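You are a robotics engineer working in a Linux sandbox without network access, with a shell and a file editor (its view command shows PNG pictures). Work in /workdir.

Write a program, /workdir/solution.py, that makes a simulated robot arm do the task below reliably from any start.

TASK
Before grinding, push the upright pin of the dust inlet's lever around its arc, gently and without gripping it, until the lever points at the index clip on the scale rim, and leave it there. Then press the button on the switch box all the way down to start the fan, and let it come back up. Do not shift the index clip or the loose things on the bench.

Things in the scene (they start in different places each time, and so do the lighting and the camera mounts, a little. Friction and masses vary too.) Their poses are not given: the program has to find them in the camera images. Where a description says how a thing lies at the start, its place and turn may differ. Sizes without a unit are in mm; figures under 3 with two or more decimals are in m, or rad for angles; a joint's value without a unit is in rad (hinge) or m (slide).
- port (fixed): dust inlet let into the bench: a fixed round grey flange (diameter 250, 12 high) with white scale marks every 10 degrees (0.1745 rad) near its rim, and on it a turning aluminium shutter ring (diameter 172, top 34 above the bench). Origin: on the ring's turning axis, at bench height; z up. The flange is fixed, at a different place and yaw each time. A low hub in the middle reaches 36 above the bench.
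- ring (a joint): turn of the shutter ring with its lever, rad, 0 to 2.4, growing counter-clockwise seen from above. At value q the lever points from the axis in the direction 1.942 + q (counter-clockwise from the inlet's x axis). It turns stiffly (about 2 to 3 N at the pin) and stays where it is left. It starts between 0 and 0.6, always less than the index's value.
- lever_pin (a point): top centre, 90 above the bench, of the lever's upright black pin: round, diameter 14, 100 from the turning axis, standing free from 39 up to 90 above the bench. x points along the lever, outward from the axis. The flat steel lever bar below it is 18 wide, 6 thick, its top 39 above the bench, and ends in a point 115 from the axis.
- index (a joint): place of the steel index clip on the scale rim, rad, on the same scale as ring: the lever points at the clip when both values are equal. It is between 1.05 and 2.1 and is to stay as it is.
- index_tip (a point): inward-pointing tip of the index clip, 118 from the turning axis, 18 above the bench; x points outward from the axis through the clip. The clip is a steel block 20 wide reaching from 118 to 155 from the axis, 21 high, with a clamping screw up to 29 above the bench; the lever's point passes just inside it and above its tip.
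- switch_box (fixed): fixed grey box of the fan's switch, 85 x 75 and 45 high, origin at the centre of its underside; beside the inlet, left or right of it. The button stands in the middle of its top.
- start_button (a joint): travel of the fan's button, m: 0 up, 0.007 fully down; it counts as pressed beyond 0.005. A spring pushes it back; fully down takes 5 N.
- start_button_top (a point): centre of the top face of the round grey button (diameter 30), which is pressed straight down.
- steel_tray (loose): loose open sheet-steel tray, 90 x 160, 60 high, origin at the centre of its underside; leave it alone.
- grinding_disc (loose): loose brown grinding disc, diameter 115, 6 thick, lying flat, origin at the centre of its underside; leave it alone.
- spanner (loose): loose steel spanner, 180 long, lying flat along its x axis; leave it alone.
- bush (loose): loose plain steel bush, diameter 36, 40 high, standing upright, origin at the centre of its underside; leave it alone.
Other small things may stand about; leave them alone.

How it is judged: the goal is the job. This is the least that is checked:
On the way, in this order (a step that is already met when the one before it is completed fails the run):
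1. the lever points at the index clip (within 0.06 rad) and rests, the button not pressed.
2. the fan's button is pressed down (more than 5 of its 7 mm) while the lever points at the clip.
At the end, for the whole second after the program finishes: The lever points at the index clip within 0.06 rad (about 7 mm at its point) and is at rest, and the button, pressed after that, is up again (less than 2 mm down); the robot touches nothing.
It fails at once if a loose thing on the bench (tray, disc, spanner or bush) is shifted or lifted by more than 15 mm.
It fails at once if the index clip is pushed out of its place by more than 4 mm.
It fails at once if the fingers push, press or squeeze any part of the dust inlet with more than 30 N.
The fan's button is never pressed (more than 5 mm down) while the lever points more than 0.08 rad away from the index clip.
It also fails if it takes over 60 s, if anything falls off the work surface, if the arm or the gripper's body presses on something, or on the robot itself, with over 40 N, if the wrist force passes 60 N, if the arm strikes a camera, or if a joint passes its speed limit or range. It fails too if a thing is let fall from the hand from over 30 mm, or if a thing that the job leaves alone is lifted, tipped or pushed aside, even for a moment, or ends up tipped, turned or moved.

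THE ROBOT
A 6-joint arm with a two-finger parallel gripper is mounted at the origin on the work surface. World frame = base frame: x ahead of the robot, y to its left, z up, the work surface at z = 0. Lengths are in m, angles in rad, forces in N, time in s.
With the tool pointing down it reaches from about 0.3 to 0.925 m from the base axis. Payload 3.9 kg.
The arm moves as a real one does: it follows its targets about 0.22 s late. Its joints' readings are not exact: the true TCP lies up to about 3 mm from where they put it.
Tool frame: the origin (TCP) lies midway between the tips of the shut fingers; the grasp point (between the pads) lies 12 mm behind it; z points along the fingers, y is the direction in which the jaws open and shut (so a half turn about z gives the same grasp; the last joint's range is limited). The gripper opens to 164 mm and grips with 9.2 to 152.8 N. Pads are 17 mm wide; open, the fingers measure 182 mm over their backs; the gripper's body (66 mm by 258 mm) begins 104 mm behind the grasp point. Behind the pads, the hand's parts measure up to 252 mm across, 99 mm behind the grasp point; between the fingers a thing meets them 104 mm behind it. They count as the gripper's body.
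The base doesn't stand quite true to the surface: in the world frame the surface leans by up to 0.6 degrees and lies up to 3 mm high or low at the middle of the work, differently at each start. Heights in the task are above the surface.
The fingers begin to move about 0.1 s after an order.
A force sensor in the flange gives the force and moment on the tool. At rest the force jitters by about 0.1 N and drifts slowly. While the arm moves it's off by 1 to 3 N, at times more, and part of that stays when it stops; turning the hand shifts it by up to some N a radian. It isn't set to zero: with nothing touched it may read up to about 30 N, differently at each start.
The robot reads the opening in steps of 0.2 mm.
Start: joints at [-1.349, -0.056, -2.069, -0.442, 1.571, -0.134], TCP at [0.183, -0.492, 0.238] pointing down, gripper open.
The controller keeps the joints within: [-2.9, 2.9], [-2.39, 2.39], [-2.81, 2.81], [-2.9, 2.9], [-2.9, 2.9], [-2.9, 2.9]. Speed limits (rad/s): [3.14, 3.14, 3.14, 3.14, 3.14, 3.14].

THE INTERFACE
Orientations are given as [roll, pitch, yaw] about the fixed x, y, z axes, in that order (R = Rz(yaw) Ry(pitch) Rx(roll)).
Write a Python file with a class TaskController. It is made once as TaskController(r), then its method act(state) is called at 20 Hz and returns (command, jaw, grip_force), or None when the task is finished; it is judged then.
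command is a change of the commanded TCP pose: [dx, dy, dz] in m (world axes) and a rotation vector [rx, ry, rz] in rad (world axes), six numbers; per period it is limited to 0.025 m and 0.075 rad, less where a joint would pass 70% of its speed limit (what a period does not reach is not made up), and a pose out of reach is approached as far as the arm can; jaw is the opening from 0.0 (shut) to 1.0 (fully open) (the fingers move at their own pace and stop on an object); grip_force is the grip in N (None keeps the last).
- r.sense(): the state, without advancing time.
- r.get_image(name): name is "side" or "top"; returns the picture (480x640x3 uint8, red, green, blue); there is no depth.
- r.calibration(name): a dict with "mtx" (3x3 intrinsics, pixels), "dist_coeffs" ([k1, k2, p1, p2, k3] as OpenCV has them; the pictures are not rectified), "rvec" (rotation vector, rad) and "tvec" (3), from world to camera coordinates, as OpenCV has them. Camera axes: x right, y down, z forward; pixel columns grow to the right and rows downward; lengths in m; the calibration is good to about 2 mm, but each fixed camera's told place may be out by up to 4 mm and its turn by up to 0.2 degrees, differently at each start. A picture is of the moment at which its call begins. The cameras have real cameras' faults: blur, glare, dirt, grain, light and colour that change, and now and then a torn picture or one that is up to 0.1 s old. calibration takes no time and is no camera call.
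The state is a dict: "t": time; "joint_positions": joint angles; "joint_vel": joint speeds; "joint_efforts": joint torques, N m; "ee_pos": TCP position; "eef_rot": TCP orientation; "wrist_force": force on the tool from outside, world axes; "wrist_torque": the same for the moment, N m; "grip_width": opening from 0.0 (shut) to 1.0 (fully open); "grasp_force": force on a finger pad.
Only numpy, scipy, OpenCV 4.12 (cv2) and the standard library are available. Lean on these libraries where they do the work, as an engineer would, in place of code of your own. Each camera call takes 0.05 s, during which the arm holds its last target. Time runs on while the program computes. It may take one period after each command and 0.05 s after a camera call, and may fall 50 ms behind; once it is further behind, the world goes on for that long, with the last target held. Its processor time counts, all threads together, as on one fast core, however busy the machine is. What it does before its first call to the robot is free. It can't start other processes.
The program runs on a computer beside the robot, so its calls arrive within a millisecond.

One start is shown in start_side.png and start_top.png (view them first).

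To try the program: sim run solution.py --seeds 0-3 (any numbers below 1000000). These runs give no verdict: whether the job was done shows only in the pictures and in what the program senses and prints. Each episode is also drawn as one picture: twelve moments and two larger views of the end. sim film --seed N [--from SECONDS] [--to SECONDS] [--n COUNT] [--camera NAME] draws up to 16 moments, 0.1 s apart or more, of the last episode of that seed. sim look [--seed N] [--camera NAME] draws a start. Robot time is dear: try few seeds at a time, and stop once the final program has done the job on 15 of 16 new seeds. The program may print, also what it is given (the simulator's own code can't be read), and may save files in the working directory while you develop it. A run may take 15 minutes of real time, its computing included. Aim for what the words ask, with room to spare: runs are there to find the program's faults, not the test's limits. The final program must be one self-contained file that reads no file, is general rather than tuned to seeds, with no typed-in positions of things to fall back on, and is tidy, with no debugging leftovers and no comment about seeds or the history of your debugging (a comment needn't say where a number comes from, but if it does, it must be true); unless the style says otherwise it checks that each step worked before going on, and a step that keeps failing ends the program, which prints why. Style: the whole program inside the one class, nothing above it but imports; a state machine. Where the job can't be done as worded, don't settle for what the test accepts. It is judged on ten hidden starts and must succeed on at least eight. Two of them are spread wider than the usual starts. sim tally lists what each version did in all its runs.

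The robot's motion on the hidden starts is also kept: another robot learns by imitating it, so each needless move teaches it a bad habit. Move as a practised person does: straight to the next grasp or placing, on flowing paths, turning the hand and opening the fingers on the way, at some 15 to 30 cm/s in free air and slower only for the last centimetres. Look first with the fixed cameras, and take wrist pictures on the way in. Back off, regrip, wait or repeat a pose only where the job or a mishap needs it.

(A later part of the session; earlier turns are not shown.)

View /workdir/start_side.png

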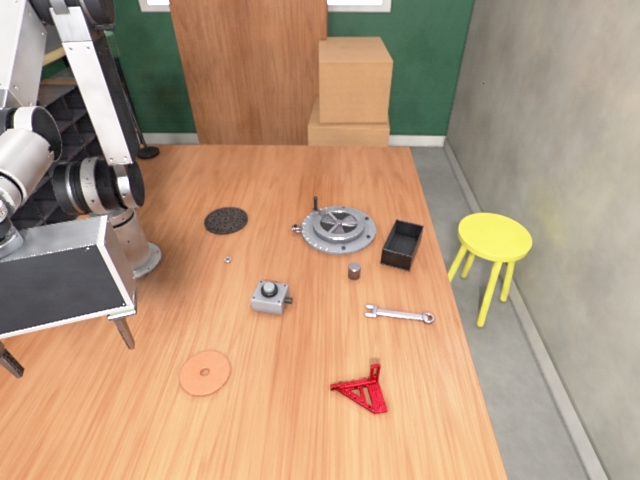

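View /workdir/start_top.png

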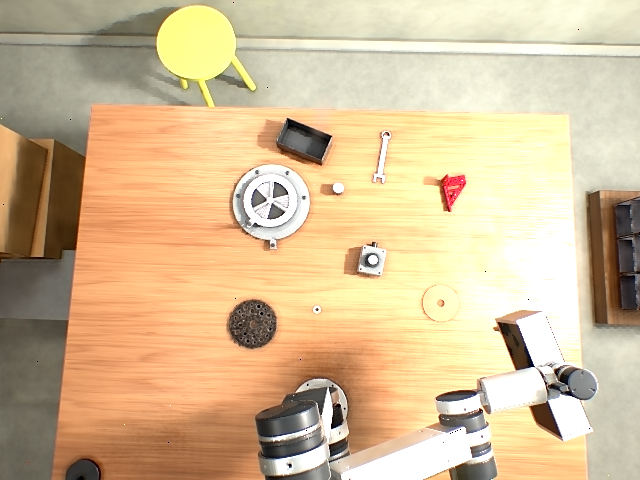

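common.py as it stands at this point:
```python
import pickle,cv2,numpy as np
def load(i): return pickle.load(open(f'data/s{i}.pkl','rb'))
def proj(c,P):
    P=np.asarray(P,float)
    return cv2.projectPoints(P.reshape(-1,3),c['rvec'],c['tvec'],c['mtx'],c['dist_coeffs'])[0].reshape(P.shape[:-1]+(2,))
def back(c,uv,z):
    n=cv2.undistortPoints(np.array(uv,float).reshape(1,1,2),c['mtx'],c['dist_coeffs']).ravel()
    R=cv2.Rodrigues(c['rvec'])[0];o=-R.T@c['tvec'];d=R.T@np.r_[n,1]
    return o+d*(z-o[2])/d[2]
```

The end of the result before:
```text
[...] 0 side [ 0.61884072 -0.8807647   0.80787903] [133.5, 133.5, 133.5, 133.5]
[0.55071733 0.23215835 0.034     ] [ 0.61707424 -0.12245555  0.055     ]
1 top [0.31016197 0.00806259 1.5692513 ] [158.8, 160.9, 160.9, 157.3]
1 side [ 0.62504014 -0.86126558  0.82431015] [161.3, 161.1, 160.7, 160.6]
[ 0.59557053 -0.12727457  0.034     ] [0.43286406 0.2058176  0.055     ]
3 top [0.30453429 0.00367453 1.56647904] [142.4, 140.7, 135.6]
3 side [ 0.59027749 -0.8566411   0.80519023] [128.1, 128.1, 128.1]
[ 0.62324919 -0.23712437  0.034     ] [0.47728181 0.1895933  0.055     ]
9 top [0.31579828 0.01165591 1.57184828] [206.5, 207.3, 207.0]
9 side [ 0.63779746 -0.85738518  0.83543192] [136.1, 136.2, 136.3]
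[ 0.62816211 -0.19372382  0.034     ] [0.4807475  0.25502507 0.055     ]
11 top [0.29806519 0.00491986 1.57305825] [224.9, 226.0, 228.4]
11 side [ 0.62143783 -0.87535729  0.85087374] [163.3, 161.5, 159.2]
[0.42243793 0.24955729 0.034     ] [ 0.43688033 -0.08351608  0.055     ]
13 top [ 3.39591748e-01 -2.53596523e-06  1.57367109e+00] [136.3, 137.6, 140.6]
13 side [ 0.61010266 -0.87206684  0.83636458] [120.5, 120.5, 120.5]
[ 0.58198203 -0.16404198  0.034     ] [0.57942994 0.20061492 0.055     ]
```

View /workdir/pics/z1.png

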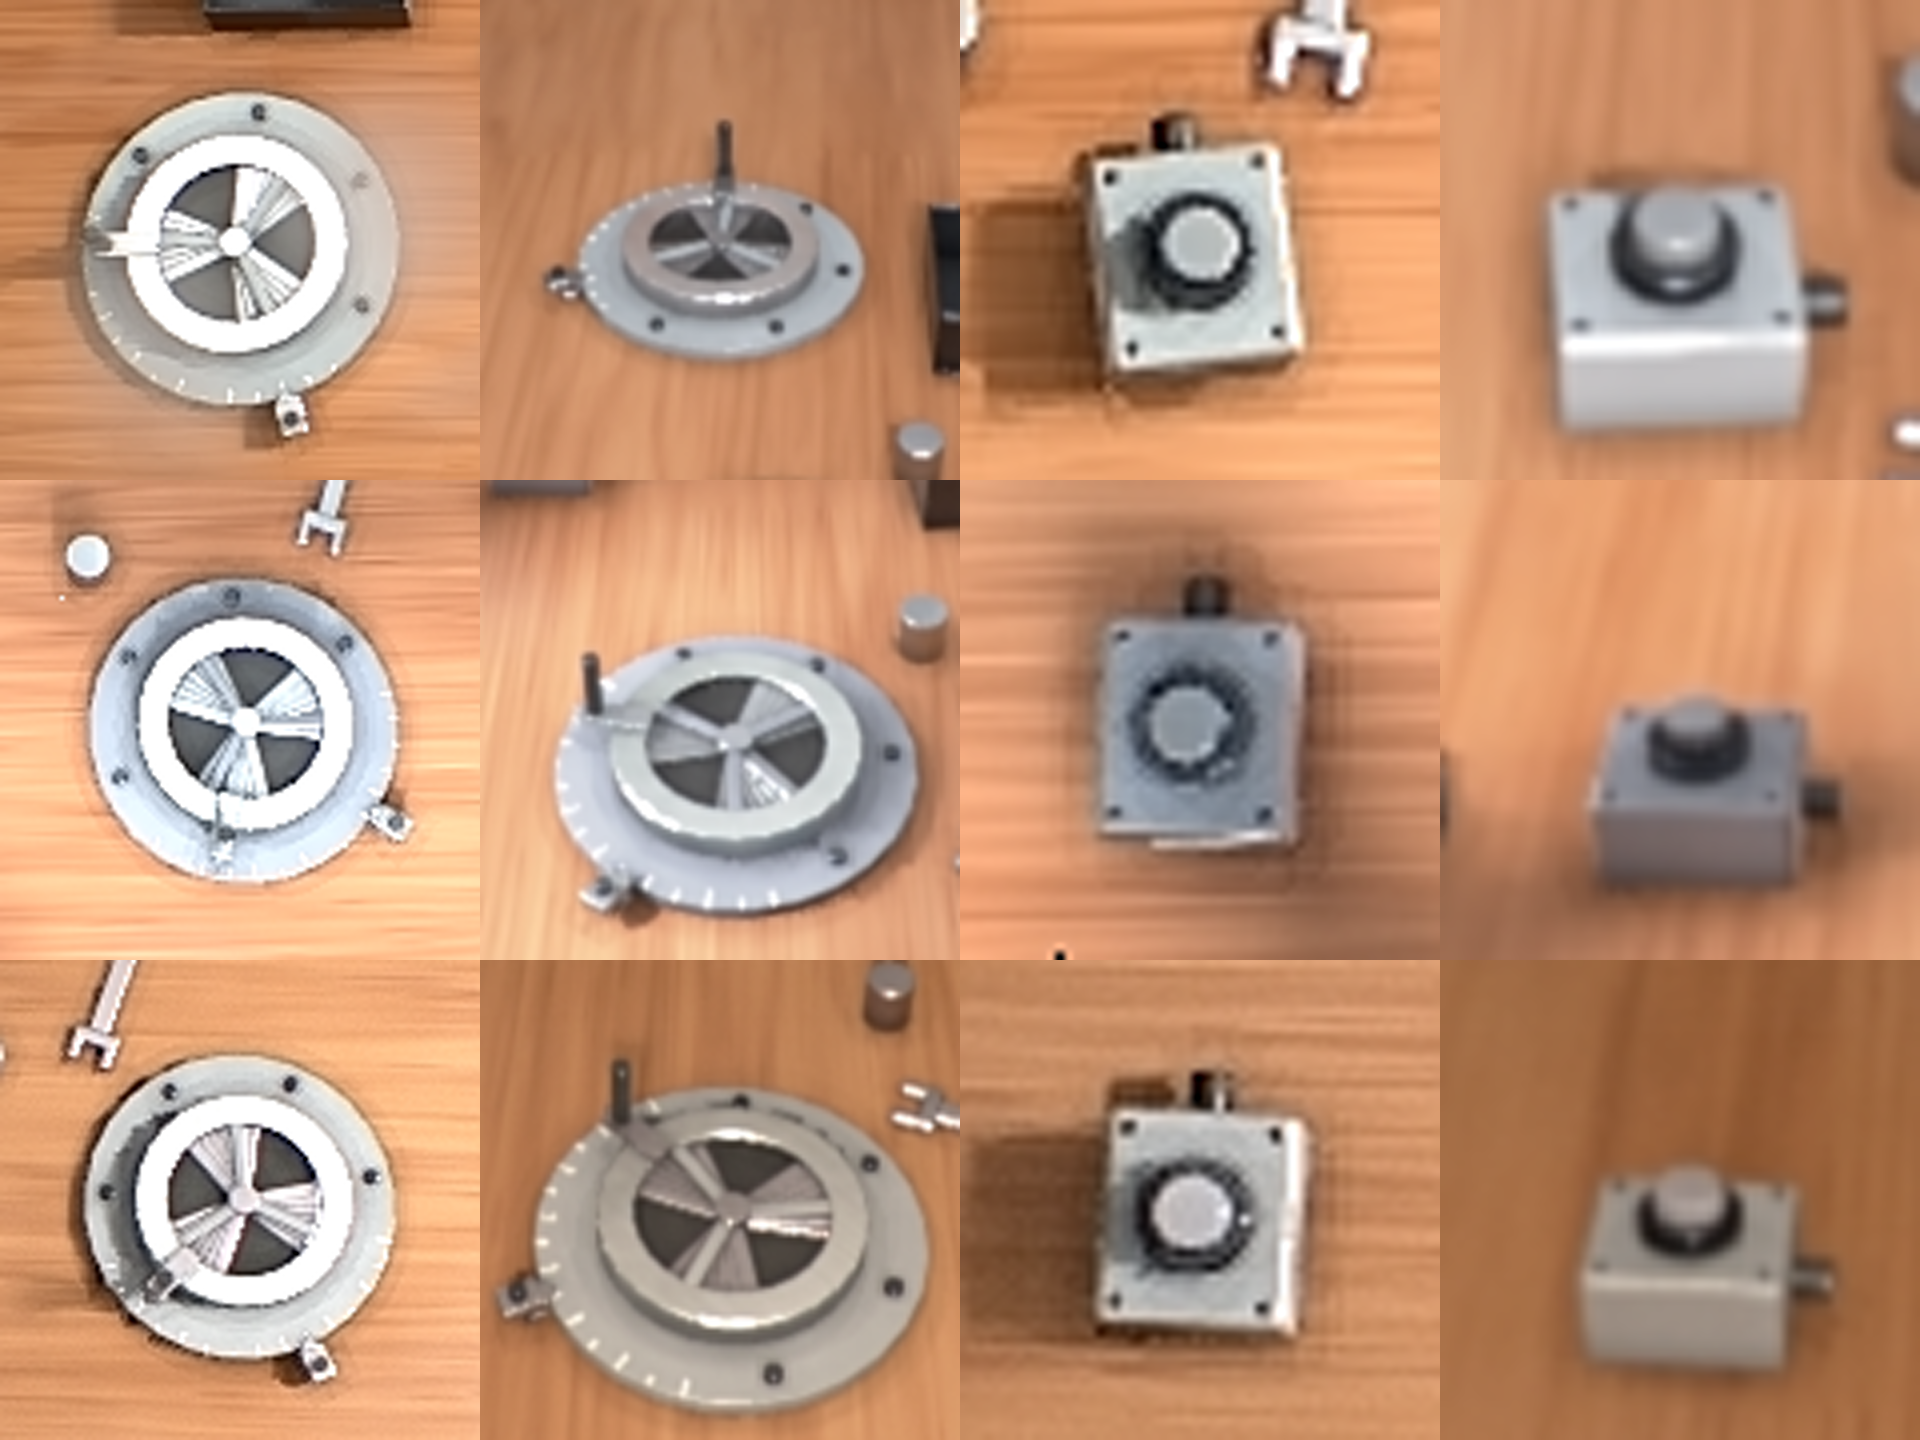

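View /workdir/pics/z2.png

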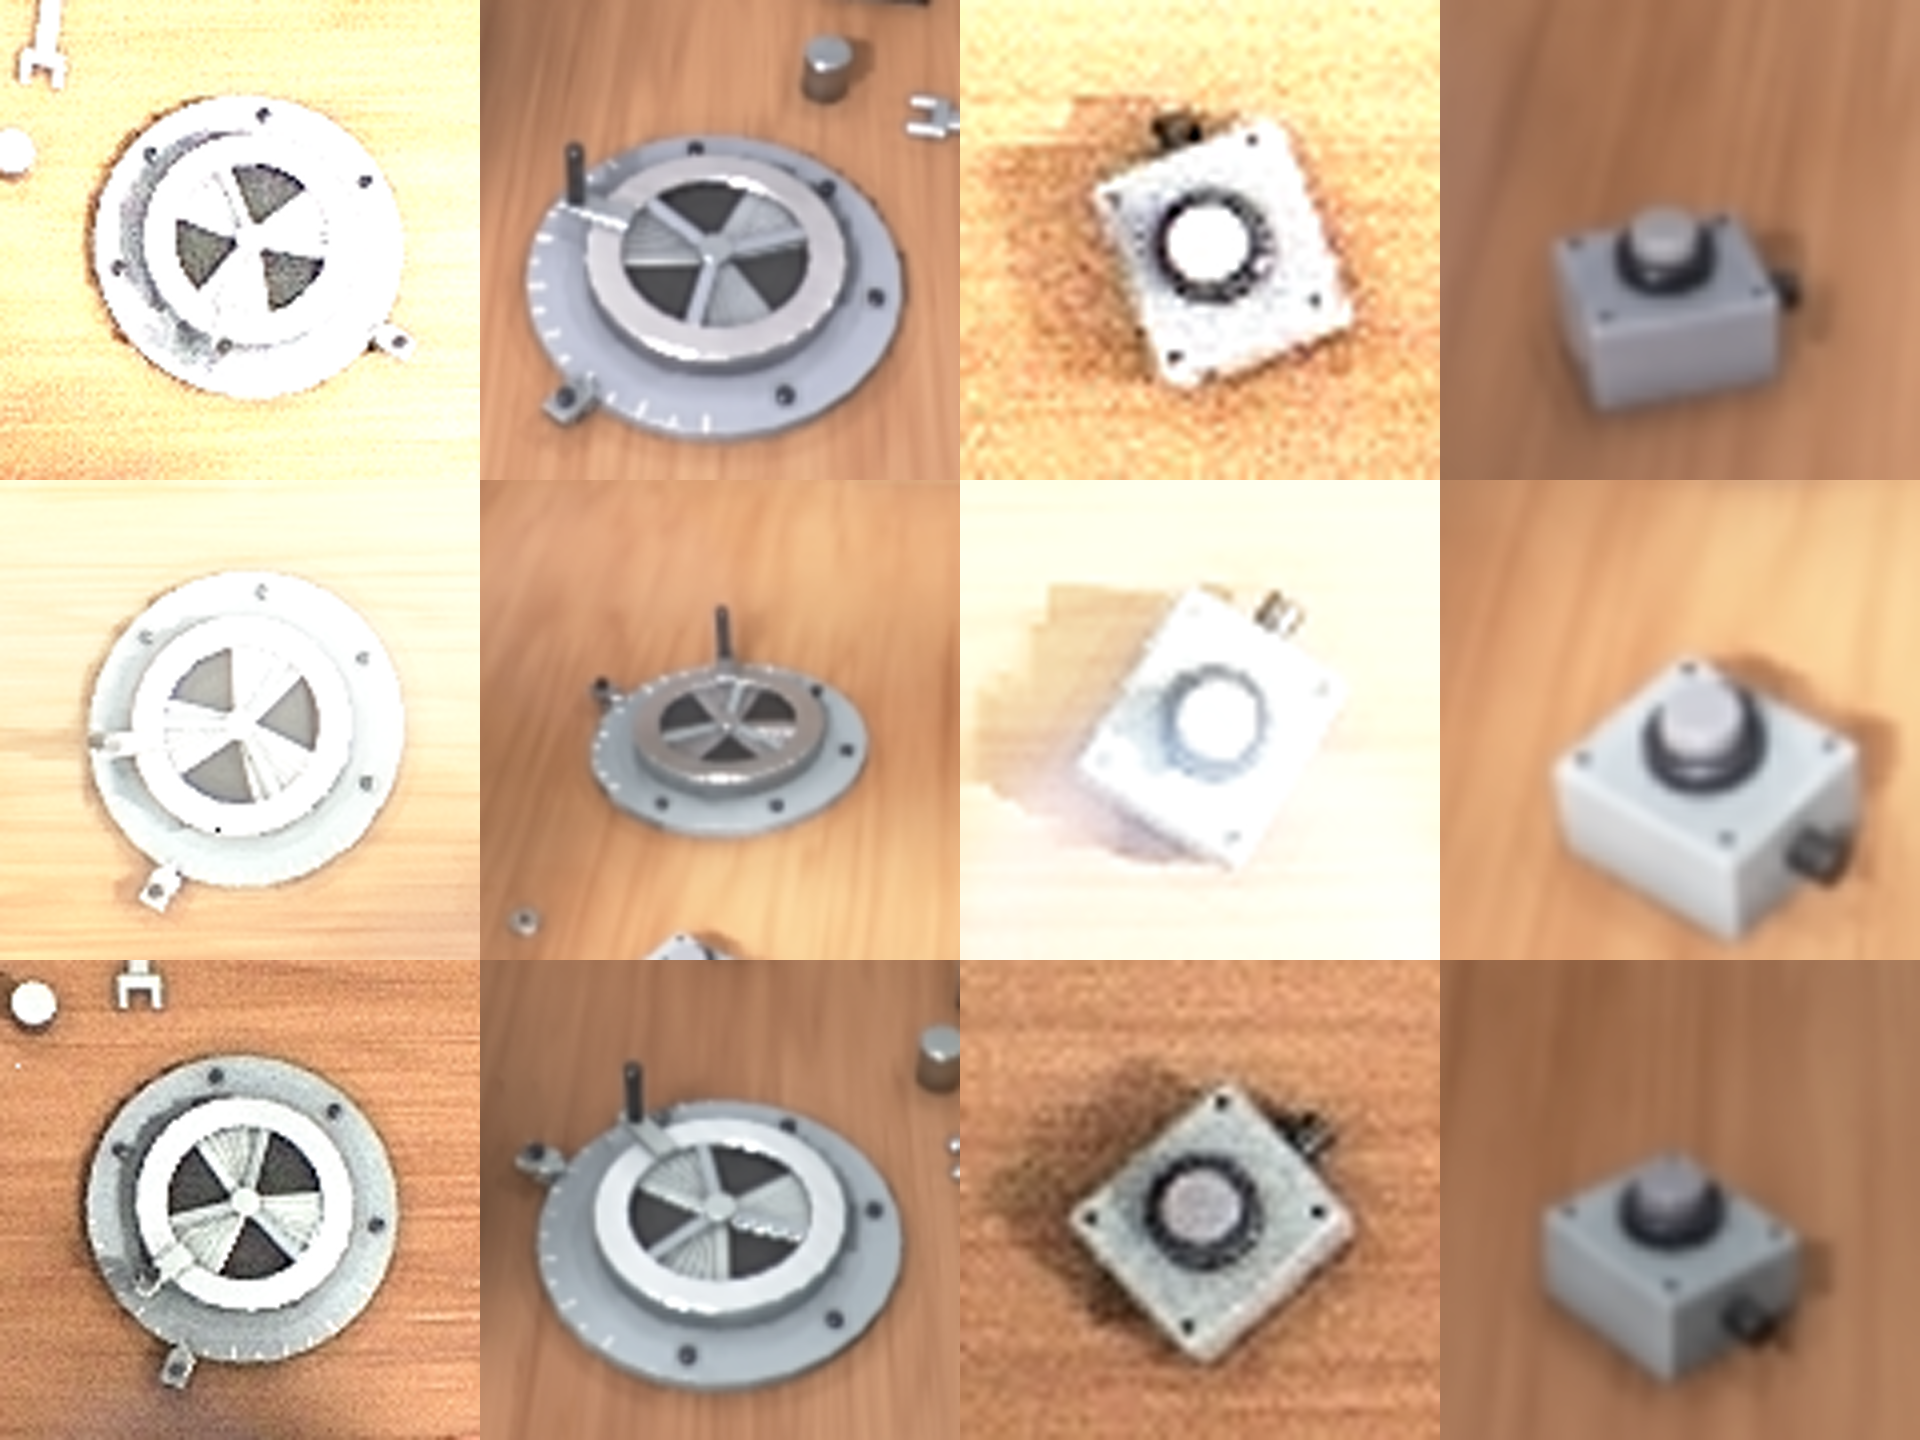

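```bash
cd /workdir; cat > p1.py <<'E'
from common import *
import time
from scipy.optimize import minimize
def plan(c,im,x0,y0,n,m,res,z):
    X,Y=np.meshgrid(x0+res*np.arange(n),y0+res*np.arange(m))
    uv=proj(c,np.dstack([X,Y,np.full_like(X,z)])).astype(np.float32)
    return cv2.remap(im,uv,None,cv2.INTER_CUBIC,borderMode=cv2.BORDER_REPLICATE)
def samp(c,im,P):
    uv=proj(c,P).astype(np.float32);return cv2.remap(im,uv.reshape(-1,uv.shape[-2],2),None,cv2.INTER_CUBIC).reshape(P.shape[:-1]+im.shape[2:])
def rough(c,im):
    res=.003;g=plan(c,im.mean(2),.2,-.55,240,367,res,.03)
    k=np.arange(-20,21)*res;X,Y=np.meshgrid(k,k);r=np.hypot(X,Y);m=((r>.018)&(r<.058)).astype(np.float32);m/=m.sum()
    a=np.arctan2(Y,X);f=lambda i,k:cv2.filter2D(i,-1,k.astype(np.float32))
    h=f(g,m*np.cos(3*a))+1j*f(g,m*np.sin(3*a));v=f(g*g,m)-f(g,m)**2
    s=abs(h)/np.sqrt(v+25);j,i=np.unravel_index(s.argmax(),s.shape);best=s.max()
    s[max(j-15,0):j+15,max(i-15,0):i+15]=0
    return np.array([.2+i*res,-.55+j*res]),best,s.max(),np.angle(-h[j,i])/3
def edge(c,im,p):
    R=cv2.Rodrigues(c['rvec'])[0];o=-R.T@c['tvec']
    a=np.linspace(0,2*np.pi,120,endpoint=False);n=np.c_[np.cos(a),np.sin(a)]
    near=n@(o[:2]-p)>0
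    def sc(p):
        t=0
        for r,z in((.125,np.where(near,0,.012)),(.086,np.full(120,.034))):
            P=np.stack([np.c_[p+n*(r+e),z] for e in(-.002,.002)]);v=samp(c,im,P)
            t+=np.sqrt(np.linalg.norm(v[0]-v[1],axis=1)+5).mean()
        return -t
    return minimize(sc,p,method='Nelder-Mead',options=dict(initial_simplex=[p,p+[.002,0],p+[0,.002]],xatol=1e-4)).x
if __name__=='__main__':
  out={};T={'top':[],'side':[]}
  for s in range(24):
    d=load(s);o={}
    for c in('top','side'):
        im=np.mean(d[c],0).astype(np.float32);p,b,b2,a=rough(d['cal'][c],im);q=edge(d['cal'][c],im,p);o[c]=(q,a)
        print(s,c,p.round(3),round(b,2),round(b2,2),round(a,3),((q-p)*1e3).round(1),end=' | ')
        T[c].append(plan(d['cal'][c],im,q[0]-.16,q[1]-.16,320,320,.001,.034)[::-1,:,::-1].clip(0,255))
    print(((o['top'][0]-o['side'][0])*1e3).round(1));out[s]=o
  pickle.dump(out,open('p1.pkl','wb'))
  for c in T: cv2.imwrite(f'pics/r_{c}.png',np.vstack([np.hstack(T[c][j*6:j*6+6]) for j in range(4)]))
E
python3 p1.py
```

View /workdir/pics/r_top.png

View /workdir/pics/r_side.png

```text
0 top [0.554 0.236] 0.53 0.4 0.599 [-0.4  1.2] | 0 side [0.545 0.242] 0.61 0.46 0.524 [2.7 3.2] | [ 5.9 -8. ]
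1 top [ 0.596 -0.13 ] 0.55 0.34 -0.164 [ 2.4 -0.7] | 1 side [ 0.605 -0.142] 0.59 0.44 -0.181 [-2.7 -1.6] | [-3.8 12.9]
2 top [0.542 0.164] 0.56 0.36 0.991 [1.6 2.8] | 2 side [0.539 0.17 ] 0.55 0.48 0.862 [ 2.1 -2.2] | [ 2.5 -1. ]
3 top [ 0.629 -0.241] 0.56 0.42 -0.727 [-0.1  1.9] | 3 side [ 0.629 -0.244] 0.53 0.38 -0.801 [-2.   2.7] | [1.8 2.2]
4 top [0.566 0.158] 0.55 0.35 0.722 [-1.   1.3] | 4 side [0.563 0.164] 0.59 0.46 0.648 [ 1.4 -2.5] | [ 0.6 -2.2]
5 top [ 0.593 -0.232] 0.56 0.34 -0.893 [-1.7  0.4] | 5 side [ 0.593 -0.238] 0.55 0.41 -0.91 [0.8 1.7] | [-2.5  4.6]
6 top [0.494 0.239] 0.55 0.35 -0.954 [-2.   0.8] | 6 side [0.494 0.248] 0.61 0.47 -1.045 [ 2.3 -3.4] | [-4.3 -4.8]
7 top [ 0.581 -0.205] 0.56 0.38 0.899 [-0.   1.1] | 7 side [ 0.578 -0.202] 0.61 0.43 0.868 [ 1.4 -1.9] | [ 1.6 -0. ]
8 top [0.527 0.245] 0.49 0.38 -0.777 [1.  4.8] | 8 side [0.527 0.239] 0.56 0.45 -0.792 [-0.1  1.5] | [1.1 9.4]
9 top [ 0.632 -0.199] 0.59 0.4 -0.292 [-1.3  0.4] | 9 side [ 0.623 -0.199] 0.56 0.41 -0.303 [ 0.3 -1.6] | [7.4 2. ]
10 top [0.65 0.2 ] 0.53 0.38 0.695 [0.  2.1] | 10 side [0.647 0.215] 0.58 0.43 0.649 [ 0.8 -5.8] | [ 2.3 -7.1]
11 top [0.422 0.254] 0.59 0.4 0.703 [-1.2 -0.8] | 11 side [0.425 0.254] 0.6 0.42 0.679 [ 0.6 -4.1] | [-4.8  3.3]
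12 top [ 0.563 -0.199] 0.6 0.36 -0.963 [-0.8  0.5] | 12 side [ 0.554 -0.199] 0.57 0.44 -0.953 [2.9 1.3] | [ 5.3 -0.8]
13 top [ 0.584 -0.166] 0.58 0.4 -0.85 [ 0.7 -0.7] | 13 side [ 0.578 -0.169] 0.57 0.45 -0.887 [0.5 1.5] | [6.2 0.9]
14 top [ 0.59  -0.082] 0.58 0.32 -0.754 [0.3 2.6] | 14 side [ 0.59  -0.091] 0.55 0.42 -0.745 [1.3 4.5] | [-1.   7.1]
15 top [0.491 0.152] 0.57 0.36 0.89 [0.9 1.8] | 15 side [0.491 0.149] 0.51 0.42 0.827 [ 1.9 -2.2] | [-1.  7.]
16 top [ 0.578 -0.235] 0.5 0.34 0.987 [0.5 0.7] | 16 side [ 0.578 -0.232] 0.52 0.43 0.944 [1.5 1.3] | [-1.  -3.6]
17 top [0.56  0.083] 0.56 0.38 -0.855 [1.1 1.9] | 17 side [0.563 0.083] 0.53 0.47 -1.002 [1.6 0.1] | [-3.5  1.7]
18 top [ 0.599 -0.07 ] 0.58 0.32 0.47 [0.2 0.8] | 18 side [ 0.596 -0.064] 0.6 0.45 0.494 [2.1 0. ] | [ 1.  -5.2]
19 top [ 0.521 -0.229] 0.54 0.35 0.753 [0.4 2.5] | 19 side [ 0.521 -0.232] 0.6 0.42 0.72 [-0.2 -2.4] | [0.6 7.9]
20 top [0.5   0.209] 0.56 0.37 -0.849 [-0.3  2.7] | 20 side [0.5   0.203] 0.58 0.45 -0.894 [0.4 2. ] | [-0.7  6.6]
21 top [0.578 0.146] 0.54 0.32 0.726 [-1.3  0.6] | 21 side [0.569 0.14 ] 0.58 0.41 0.653 [ 1.4 -4. ] | [ 6.3 10.6]
22 top [ 0.596 -0.142] 0.57 0.37 -0.751 [ 0.5 -0.1] | 22 side [ 0.596 -0.142] 0.6 0.41 -0.754 [-1.  -0.3] | [1.5 0.1]
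23 top [0.545 0.212] 0.53 0.39 0.421 [-1.1 -0.5] | 23 side [0.536 0.215] 0.59 0.46 0.469 [-0.1  3.4] | [ 8.  -6.9]
[ WARN:0@6.067] global loadsave.cpp:1063 imwrite_ Unsupported depth image for selected encoder is fallbacked to CV_8U.
```

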